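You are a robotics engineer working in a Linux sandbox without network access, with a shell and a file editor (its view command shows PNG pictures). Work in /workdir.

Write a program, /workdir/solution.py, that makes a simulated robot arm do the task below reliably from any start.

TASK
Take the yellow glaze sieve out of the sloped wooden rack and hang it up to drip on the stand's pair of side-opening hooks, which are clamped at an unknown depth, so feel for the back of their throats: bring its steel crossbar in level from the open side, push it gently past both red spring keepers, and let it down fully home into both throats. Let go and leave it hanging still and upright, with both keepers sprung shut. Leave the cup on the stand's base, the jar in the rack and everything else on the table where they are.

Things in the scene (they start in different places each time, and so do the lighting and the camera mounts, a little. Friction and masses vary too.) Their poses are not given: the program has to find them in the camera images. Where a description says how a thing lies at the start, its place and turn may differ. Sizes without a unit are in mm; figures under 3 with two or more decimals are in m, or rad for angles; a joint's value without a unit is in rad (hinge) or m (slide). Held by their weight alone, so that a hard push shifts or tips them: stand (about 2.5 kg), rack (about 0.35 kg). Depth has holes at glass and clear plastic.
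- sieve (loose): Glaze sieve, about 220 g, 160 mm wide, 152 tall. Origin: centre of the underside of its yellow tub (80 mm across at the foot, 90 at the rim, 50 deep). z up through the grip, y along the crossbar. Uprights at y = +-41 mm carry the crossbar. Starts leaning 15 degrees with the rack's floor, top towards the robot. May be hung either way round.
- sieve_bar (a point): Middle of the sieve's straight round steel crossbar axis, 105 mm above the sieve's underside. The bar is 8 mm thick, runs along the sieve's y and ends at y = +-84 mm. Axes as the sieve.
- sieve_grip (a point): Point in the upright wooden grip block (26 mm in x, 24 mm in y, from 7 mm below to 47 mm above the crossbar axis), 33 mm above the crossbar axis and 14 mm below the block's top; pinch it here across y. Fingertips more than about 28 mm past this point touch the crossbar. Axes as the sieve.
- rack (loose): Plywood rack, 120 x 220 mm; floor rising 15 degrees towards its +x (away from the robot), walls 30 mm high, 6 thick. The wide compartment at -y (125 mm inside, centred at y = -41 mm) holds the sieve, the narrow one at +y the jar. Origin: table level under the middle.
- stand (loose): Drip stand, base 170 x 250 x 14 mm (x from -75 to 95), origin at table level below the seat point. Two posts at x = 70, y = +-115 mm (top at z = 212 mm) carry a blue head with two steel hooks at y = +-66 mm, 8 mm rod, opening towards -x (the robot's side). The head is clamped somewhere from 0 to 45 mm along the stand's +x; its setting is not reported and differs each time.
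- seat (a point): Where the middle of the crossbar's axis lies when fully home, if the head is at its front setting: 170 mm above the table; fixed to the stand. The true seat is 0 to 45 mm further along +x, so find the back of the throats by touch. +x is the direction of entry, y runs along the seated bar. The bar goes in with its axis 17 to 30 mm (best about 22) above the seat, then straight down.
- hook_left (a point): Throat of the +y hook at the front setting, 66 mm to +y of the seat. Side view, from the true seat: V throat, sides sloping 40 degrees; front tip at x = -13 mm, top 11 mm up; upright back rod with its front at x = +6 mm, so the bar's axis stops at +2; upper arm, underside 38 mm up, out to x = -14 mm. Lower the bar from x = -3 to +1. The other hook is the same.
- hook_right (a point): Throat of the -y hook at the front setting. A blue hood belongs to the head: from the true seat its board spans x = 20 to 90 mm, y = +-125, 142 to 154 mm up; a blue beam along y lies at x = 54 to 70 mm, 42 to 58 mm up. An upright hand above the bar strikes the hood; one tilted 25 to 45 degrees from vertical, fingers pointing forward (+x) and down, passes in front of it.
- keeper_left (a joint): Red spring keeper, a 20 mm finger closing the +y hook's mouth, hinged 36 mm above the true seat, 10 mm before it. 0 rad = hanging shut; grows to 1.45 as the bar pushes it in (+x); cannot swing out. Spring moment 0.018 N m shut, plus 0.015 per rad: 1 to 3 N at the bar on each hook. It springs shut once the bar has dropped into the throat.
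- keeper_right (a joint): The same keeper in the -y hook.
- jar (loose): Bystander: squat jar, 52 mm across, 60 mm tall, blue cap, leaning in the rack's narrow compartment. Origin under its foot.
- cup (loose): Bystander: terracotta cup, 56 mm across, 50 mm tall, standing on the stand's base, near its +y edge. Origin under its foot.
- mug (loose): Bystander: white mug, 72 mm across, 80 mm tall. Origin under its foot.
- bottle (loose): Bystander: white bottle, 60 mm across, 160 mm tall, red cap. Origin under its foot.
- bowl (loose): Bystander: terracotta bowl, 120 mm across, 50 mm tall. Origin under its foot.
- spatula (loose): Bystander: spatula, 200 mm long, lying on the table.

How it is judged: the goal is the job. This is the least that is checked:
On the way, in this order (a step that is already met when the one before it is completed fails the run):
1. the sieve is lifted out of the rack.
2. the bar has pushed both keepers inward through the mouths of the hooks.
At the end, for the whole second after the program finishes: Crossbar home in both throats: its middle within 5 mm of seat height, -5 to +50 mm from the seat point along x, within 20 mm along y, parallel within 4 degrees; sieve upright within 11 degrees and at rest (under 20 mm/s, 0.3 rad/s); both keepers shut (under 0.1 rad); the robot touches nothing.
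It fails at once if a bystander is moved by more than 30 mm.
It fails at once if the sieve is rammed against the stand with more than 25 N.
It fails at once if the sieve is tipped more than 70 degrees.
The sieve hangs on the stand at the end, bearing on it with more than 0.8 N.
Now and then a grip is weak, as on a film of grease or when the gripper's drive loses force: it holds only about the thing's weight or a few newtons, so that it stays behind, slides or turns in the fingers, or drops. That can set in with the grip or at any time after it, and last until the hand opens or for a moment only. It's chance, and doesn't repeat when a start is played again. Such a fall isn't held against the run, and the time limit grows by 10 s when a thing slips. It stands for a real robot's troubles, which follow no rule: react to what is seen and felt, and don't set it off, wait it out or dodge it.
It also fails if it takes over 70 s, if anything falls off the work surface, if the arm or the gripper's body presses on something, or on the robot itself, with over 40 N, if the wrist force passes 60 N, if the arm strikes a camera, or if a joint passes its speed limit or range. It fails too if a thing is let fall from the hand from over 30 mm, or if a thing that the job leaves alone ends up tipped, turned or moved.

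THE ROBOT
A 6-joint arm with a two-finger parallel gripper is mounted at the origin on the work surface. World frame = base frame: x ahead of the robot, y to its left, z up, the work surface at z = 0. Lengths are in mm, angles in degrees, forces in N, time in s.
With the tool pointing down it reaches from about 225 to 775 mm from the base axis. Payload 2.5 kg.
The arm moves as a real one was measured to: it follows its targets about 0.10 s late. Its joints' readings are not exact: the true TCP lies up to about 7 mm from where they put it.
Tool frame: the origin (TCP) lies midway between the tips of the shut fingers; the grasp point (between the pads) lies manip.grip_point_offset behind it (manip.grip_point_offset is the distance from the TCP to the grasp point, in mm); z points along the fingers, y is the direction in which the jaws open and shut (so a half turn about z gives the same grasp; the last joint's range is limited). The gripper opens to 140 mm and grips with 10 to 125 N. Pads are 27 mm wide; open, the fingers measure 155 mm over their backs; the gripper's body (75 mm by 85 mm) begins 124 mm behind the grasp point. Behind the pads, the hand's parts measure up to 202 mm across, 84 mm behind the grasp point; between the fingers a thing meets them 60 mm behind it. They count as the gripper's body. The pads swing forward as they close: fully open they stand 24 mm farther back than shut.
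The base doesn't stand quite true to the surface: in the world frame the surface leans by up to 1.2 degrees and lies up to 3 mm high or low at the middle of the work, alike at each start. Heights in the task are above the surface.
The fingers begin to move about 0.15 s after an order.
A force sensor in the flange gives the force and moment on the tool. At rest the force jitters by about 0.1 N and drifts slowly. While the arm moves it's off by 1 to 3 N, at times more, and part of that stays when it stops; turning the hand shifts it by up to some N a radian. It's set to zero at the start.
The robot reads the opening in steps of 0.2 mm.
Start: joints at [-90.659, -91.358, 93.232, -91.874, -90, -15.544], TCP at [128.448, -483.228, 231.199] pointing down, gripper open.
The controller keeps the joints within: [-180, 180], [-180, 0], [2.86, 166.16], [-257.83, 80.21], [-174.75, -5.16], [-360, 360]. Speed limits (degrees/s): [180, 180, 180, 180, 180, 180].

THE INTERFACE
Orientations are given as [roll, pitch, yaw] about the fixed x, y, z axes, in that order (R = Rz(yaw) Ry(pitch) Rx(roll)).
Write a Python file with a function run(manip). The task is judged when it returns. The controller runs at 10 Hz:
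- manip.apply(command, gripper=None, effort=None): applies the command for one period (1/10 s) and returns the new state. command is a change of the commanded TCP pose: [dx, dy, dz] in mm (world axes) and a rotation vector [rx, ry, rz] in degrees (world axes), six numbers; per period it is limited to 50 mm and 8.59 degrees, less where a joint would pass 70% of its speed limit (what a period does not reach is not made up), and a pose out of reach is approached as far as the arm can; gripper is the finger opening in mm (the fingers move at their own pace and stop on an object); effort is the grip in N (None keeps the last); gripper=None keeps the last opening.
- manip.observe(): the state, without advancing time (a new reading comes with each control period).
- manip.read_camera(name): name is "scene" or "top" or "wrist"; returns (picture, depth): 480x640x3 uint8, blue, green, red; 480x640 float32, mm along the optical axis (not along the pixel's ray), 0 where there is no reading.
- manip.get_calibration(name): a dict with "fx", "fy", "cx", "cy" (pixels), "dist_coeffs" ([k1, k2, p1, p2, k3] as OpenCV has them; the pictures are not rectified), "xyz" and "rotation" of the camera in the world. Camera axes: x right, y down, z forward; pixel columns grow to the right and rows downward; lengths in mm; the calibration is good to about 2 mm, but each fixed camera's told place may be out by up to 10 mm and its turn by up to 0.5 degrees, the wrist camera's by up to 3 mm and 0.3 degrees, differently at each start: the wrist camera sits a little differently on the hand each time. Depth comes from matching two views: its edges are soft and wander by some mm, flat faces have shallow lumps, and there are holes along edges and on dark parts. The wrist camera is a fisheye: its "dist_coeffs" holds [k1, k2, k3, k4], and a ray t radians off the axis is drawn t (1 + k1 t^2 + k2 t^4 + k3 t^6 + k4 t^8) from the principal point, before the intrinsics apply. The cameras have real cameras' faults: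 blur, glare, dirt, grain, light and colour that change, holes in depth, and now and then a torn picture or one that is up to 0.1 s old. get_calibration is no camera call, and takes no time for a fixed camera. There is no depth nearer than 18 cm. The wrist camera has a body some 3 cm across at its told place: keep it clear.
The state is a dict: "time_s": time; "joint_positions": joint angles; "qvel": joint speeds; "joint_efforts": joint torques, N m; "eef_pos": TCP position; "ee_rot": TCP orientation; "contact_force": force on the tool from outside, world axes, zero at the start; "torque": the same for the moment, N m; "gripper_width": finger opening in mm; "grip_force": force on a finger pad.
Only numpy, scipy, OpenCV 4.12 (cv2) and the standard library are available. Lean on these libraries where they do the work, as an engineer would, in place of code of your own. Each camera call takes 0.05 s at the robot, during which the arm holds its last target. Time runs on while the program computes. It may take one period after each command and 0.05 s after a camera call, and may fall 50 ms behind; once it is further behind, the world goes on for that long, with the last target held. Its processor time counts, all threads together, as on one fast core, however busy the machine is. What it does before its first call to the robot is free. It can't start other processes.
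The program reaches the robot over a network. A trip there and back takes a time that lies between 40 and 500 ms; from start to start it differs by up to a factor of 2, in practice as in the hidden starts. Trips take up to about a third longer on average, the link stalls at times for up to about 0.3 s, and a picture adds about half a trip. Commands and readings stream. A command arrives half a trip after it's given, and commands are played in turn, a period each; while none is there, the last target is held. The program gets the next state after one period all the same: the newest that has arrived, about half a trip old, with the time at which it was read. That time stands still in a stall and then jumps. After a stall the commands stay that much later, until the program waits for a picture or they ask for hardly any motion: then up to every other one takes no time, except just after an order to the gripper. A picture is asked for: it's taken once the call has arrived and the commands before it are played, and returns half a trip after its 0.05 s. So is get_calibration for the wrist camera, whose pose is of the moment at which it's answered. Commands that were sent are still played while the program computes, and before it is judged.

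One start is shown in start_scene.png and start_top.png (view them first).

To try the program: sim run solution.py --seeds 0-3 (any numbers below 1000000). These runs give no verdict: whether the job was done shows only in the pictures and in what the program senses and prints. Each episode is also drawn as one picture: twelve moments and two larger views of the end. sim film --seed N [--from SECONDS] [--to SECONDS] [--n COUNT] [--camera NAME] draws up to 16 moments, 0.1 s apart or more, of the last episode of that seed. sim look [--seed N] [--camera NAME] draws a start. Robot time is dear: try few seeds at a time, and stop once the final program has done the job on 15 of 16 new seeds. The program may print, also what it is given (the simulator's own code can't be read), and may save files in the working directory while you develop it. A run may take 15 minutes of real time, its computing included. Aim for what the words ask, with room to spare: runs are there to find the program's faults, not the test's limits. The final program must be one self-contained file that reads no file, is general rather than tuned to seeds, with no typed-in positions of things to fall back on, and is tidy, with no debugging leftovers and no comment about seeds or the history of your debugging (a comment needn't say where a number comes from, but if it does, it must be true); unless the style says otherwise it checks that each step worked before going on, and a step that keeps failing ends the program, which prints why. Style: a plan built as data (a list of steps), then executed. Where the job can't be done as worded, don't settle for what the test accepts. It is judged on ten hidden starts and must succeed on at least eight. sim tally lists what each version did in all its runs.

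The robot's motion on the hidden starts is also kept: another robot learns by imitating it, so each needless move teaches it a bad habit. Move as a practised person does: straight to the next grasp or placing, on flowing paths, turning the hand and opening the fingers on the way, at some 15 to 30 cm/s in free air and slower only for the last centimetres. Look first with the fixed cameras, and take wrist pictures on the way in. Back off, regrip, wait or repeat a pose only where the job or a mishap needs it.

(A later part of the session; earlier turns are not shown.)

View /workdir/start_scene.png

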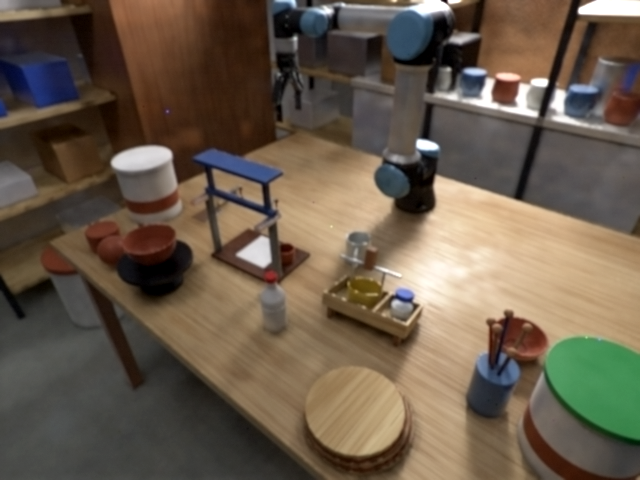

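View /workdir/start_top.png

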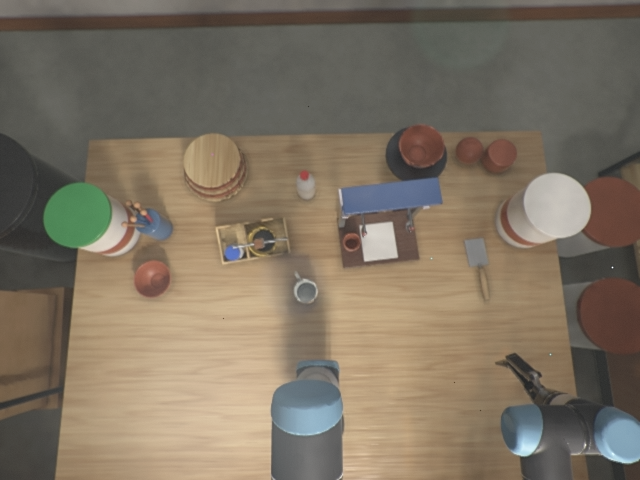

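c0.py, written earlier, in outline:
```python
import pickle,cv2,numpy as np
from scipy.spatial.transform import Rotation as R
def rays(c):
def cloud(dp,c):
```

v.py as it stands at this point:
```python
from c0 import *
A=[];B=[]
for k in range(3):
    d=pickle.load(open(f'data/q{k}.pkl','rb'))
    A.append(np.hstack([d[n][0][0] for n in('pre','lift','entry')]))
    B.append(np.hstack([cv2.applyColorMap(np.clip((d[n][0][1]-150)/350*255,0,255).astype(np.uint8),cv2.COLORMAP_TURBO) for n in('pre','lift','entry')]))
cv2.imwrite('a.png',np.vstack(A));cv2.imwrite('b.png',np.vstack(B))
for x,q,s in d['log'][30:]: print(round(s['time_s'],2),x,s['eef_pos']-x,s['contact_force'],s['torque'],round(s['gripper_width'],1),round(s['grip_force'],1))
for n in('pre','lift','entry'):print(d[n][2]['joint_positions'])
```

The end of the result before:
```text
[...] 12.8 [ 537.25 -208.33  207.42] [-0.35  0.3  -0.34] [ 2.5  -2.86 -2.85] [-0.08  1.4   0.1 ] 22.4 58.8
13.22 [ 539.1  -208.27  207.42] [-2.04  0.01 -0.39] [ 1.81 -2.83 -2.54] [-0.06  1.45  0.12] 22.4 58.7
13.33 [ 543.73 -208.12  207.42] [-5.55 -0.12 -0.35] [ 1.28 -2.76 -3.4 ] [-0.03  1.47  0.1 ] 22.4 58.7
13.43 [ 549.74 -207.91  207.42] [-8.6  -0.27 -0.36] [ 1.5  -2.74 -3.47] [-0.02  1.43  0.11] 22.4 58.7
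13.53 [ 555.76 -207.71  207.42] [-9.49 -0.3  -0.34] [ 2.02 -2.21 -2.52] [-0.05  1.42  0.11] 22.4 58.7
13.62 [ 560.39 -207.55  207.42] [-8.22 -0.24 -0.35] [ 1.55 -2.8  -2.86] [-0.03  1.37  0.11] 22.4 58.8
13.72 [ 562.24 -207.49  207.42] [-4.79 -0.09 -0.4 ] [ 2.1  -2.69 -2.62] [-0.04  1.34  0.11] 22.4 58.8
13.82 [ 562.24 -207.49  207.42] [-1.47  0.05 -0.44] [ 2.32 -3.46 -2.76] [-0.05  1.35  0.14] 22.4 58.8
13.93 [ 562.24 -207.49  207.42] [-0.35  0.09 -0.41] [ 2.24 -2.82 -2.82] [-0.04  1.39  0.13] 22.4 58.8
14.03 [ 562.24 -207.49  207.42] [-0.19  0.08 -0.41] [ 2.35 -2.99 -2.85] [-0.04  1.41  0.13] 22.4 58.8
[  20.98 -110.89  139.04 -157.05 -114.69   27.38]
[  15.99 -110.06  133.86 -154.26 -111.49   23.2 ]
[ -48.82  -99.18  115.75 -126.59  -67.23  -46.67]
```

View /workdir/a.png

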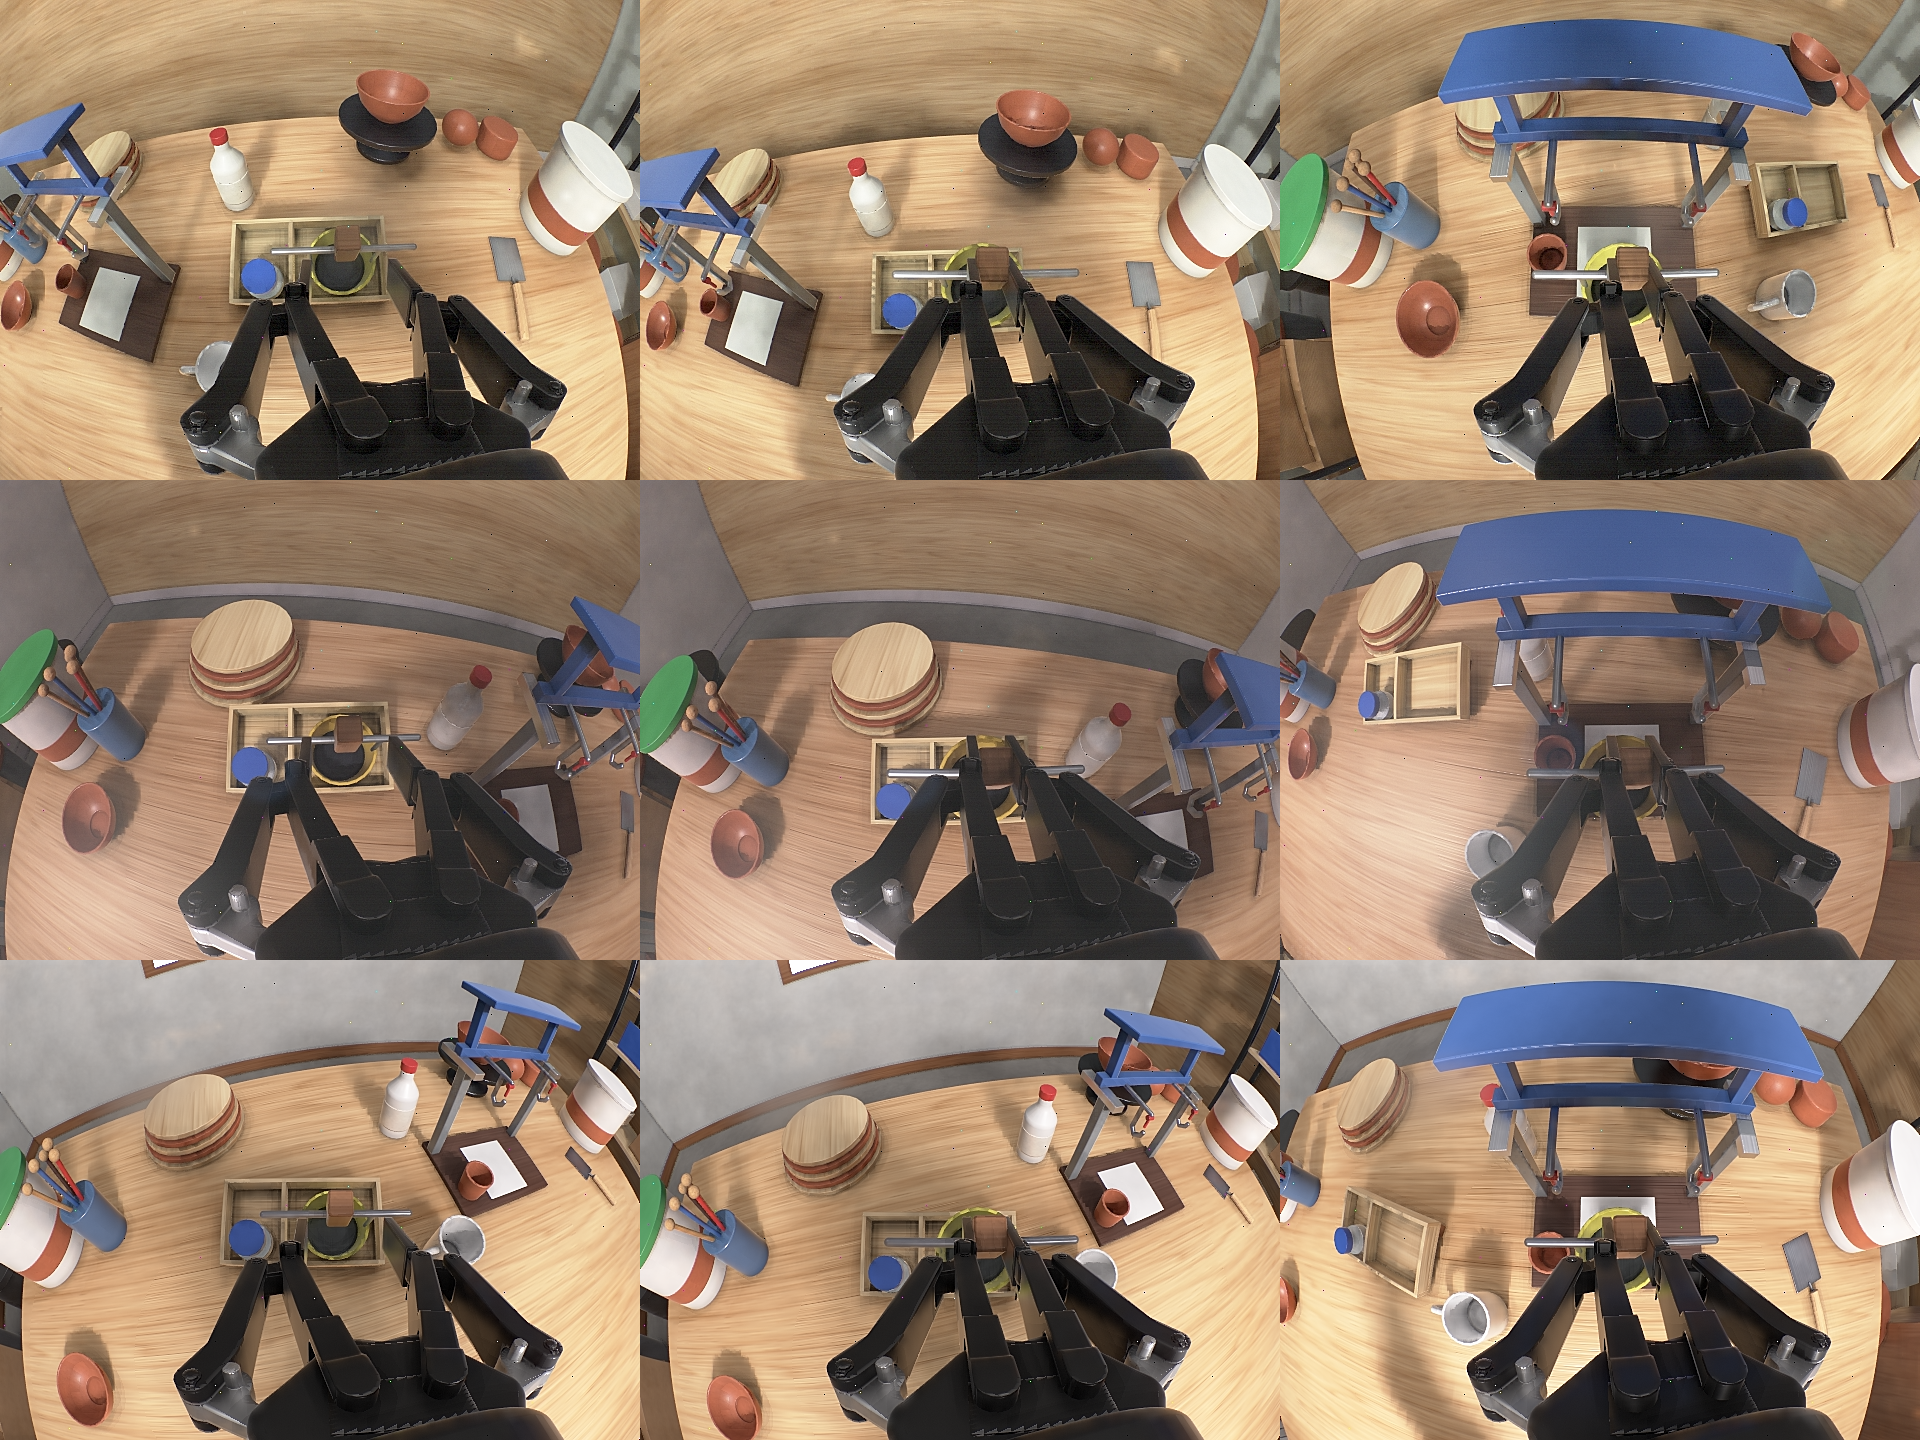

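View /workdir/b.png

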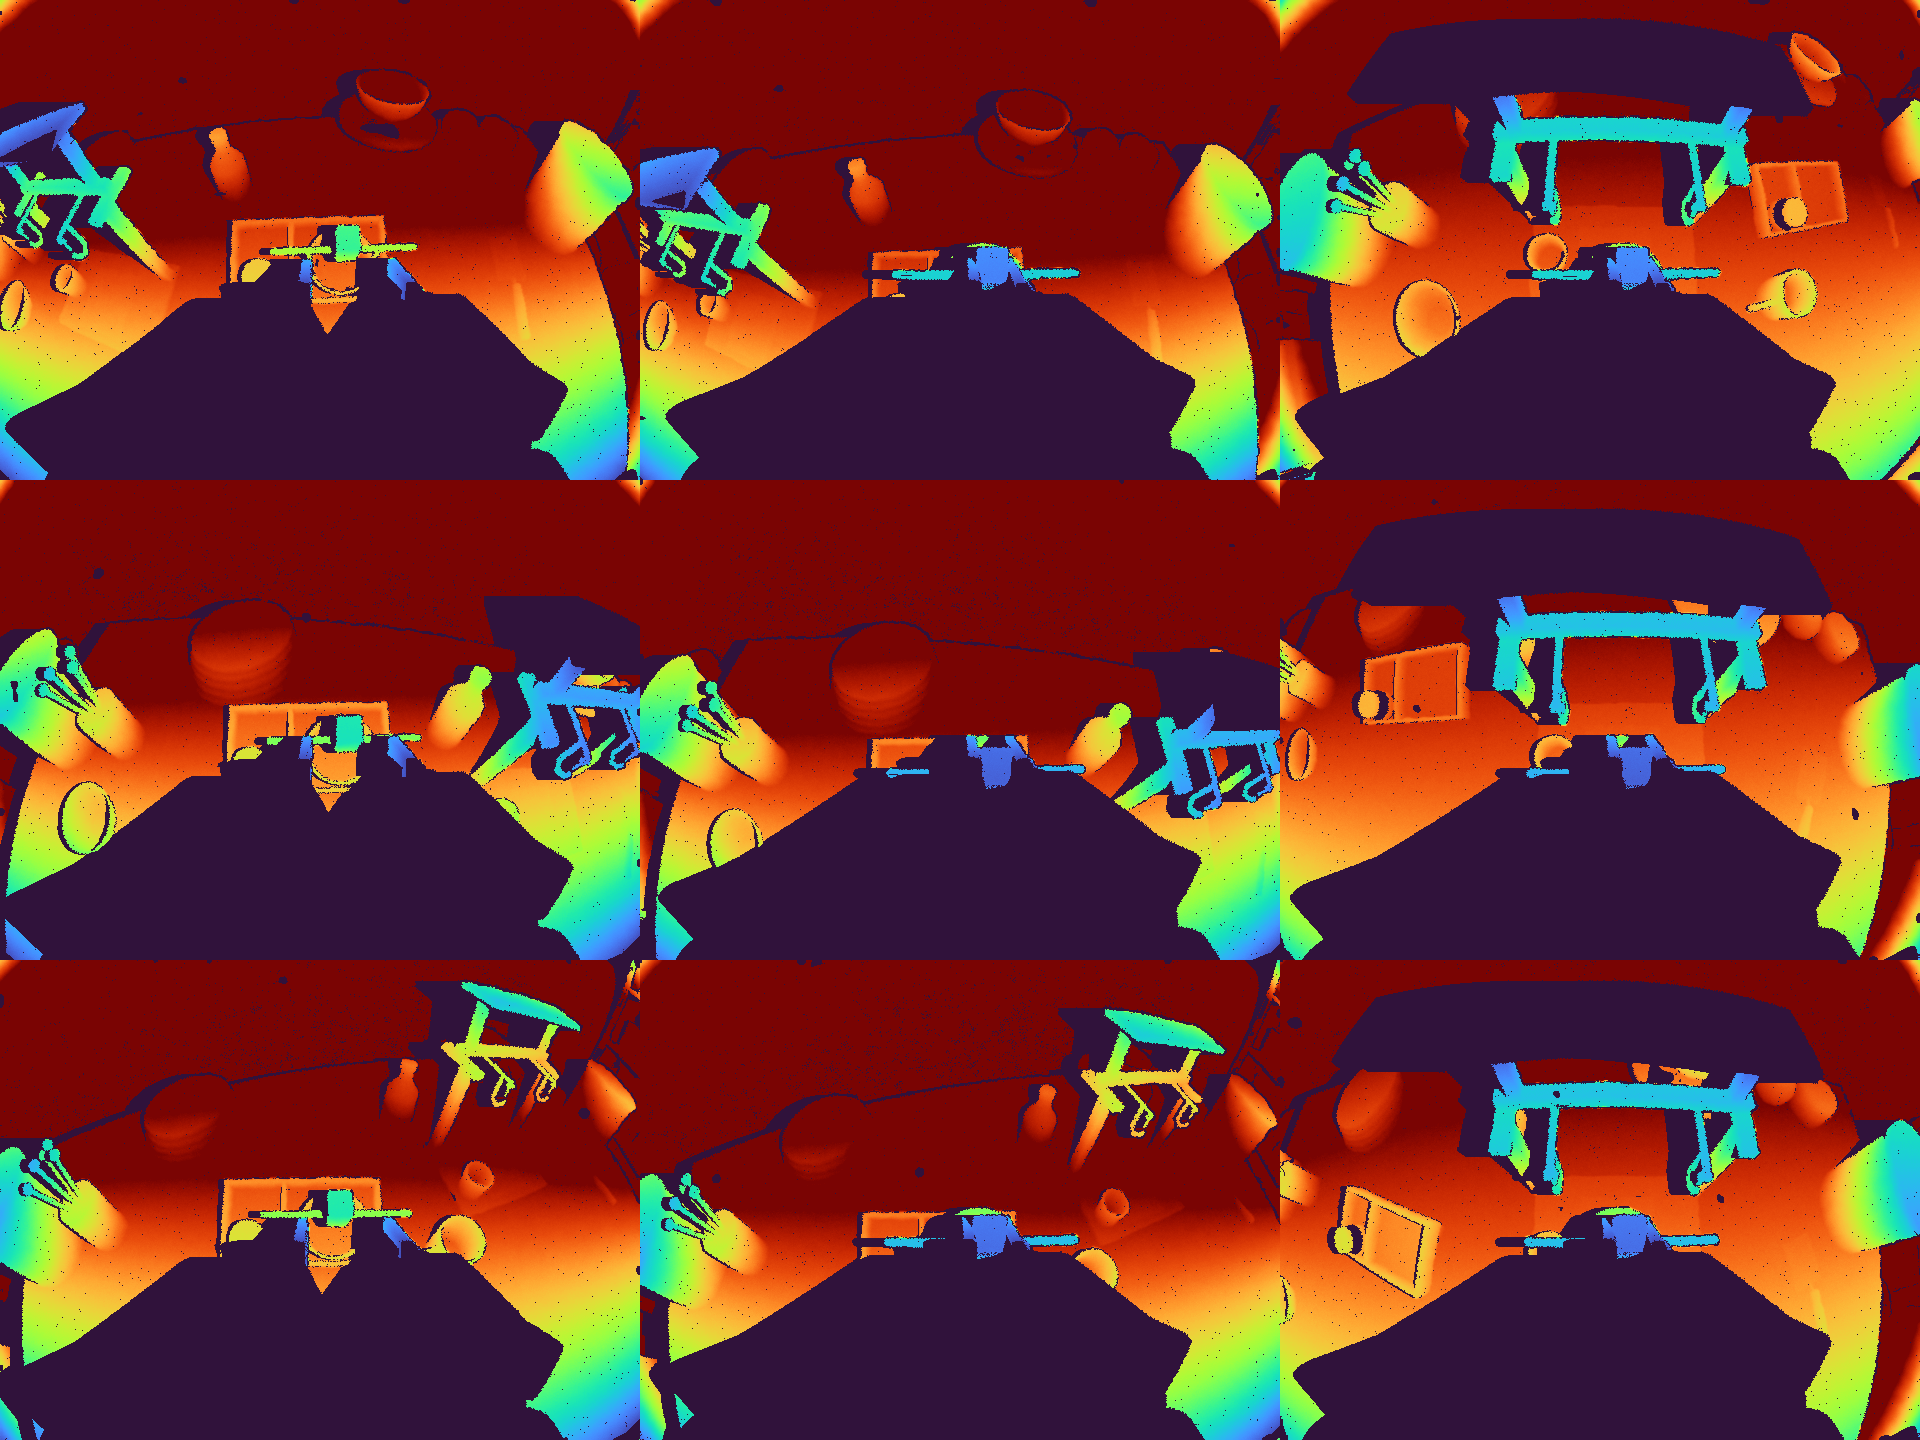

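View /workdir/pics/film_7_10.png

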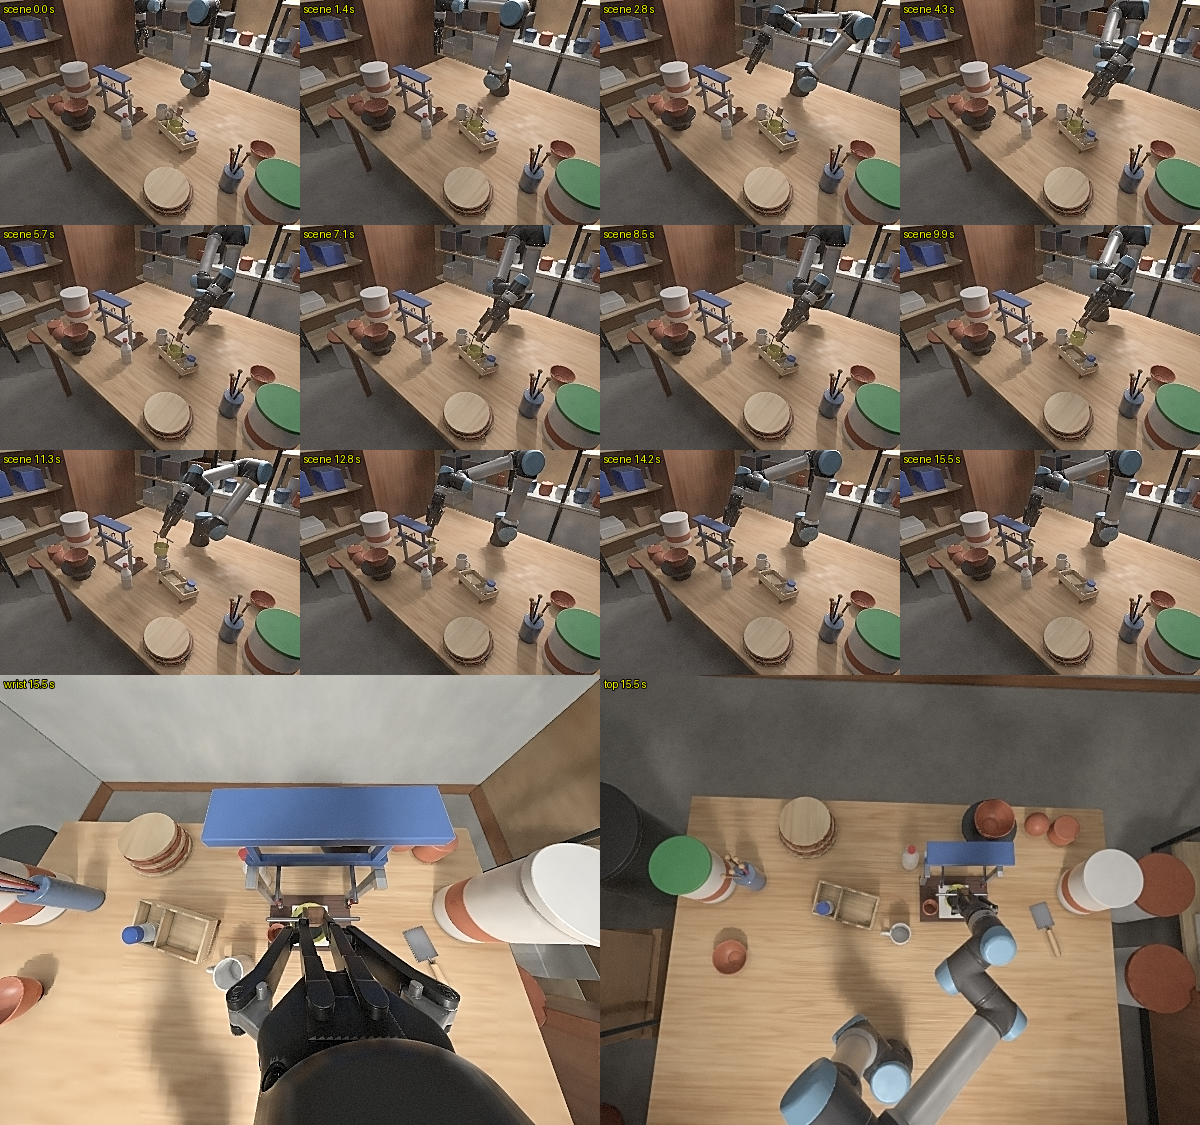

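```bash
cd /workdir; cat > v.py <<'E'
from c0 import *
def plot(Q,C,ax,lim,s):
    (a0,a1),(b0,b1)=lim
    im=np.full((int((b1-b0)*s),int((a1-a0)*s),3),255,np.uint8)
    for g in range(-300,300,10):
        col=(150,150,150) if g%50==0 else (225,225,225)
        if g==0: col=(0,160,0)
        cv2.line(im,(int((g-a0)*s),0),(int((g-a0)*s),9999),col);cv2.line(im,(0,int((b1-g)*s)),(9999,int((b1-g)*s)),col)
    for q,c in zip(Q,C): cv2.circle(im,(int((q[ax[0]]-a0)*s),int((b1-q[ax[1]])*s)),1,[int(x*.8) for x in c],-1)
    return im
A=[];B=[]
for k in range(3):
    d=pickle.load(open(f'data/q{k}.pkl','rb'))
    (im,dp),c,s=d['entry'];P=cloud(dp,c)[dp>0];C=im[dp>0]
    Rt=R.from_euler('xyz',s['ee_rot'],degrees=True);z=Rt.apply([0,0,1]);Ry=R.from_euler('z',np.arctan2(z[1],z[0]))
    Q=Ry.inv().apply(P-s['eef_pos'])+[-55,0,42]
    m=(abs(Q[:,1])<150)&(Q[:,2]>-30)&(abs(Q[:,0])<130);m2=m&(abs(Q[:,1])<90)
    A.append(np.hstack([plot(Q[m2],C[m2],(0,2),((-100,100),(-30,90)),4),plot(Q[m],C[m],(1,0),((-150,150),(-90,102)),2.5),plot(Q[m],C[m],(1,2),((0,150),(-30,90)),4)]))
    row=[]
    for n in('pre','lift'):
        (im,dp),c,s=d[n];P=cloud(dp,c)[dp>0];C=im[dp>0];s=d['grip' if n=='pre' else n][2]
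        Rt=R.from_euler('xyz',s['ee_rot'],degrees=True);z=Rt.apply([0,0,1]);Ry=R.from_euler('z',np.arctan2(z[1],z[0]))*R.from_euler('y',-15,degrees=True)
        Q=Ry.inv().apply(P-s['eef_pos']+18.8*z)+[0,0,33]
        m=(abs(Q[:,1])<100)&(Q[:,2]>-130)&(abs(Q[:,0])<80)
        row+=[plot(Q[m],C[m],(0,2),((-80,80),(-130,62)),2.5),plot(Q[m],C[m],(1,2),((-100,100),(-130,62)),2.5)]
    B.append(np.hstack(row))
cv2.imwrite('a.png',np.vstack(A));cv2.imwrite('b.png',np.vstack(B))
d=pickle.load(open(f'data/q1.pkl','rb'));d2=pickle.load(open(f'data/q2.pkl','rb'))
f=lambda i:cv2.resize(i,None,fx=4,fy=4,interpolation=cv2.INTER_CUBIC)
cv2.imwrite('c.png',np.hstack([f(d['lift'][0][0][170:370,490:640]),f(d2['entry'][0][0][110:310,200:490])]))
E
python3 v.py
```

View /workdir/a.png

View /workdir/b.png

View /workdir/c.png

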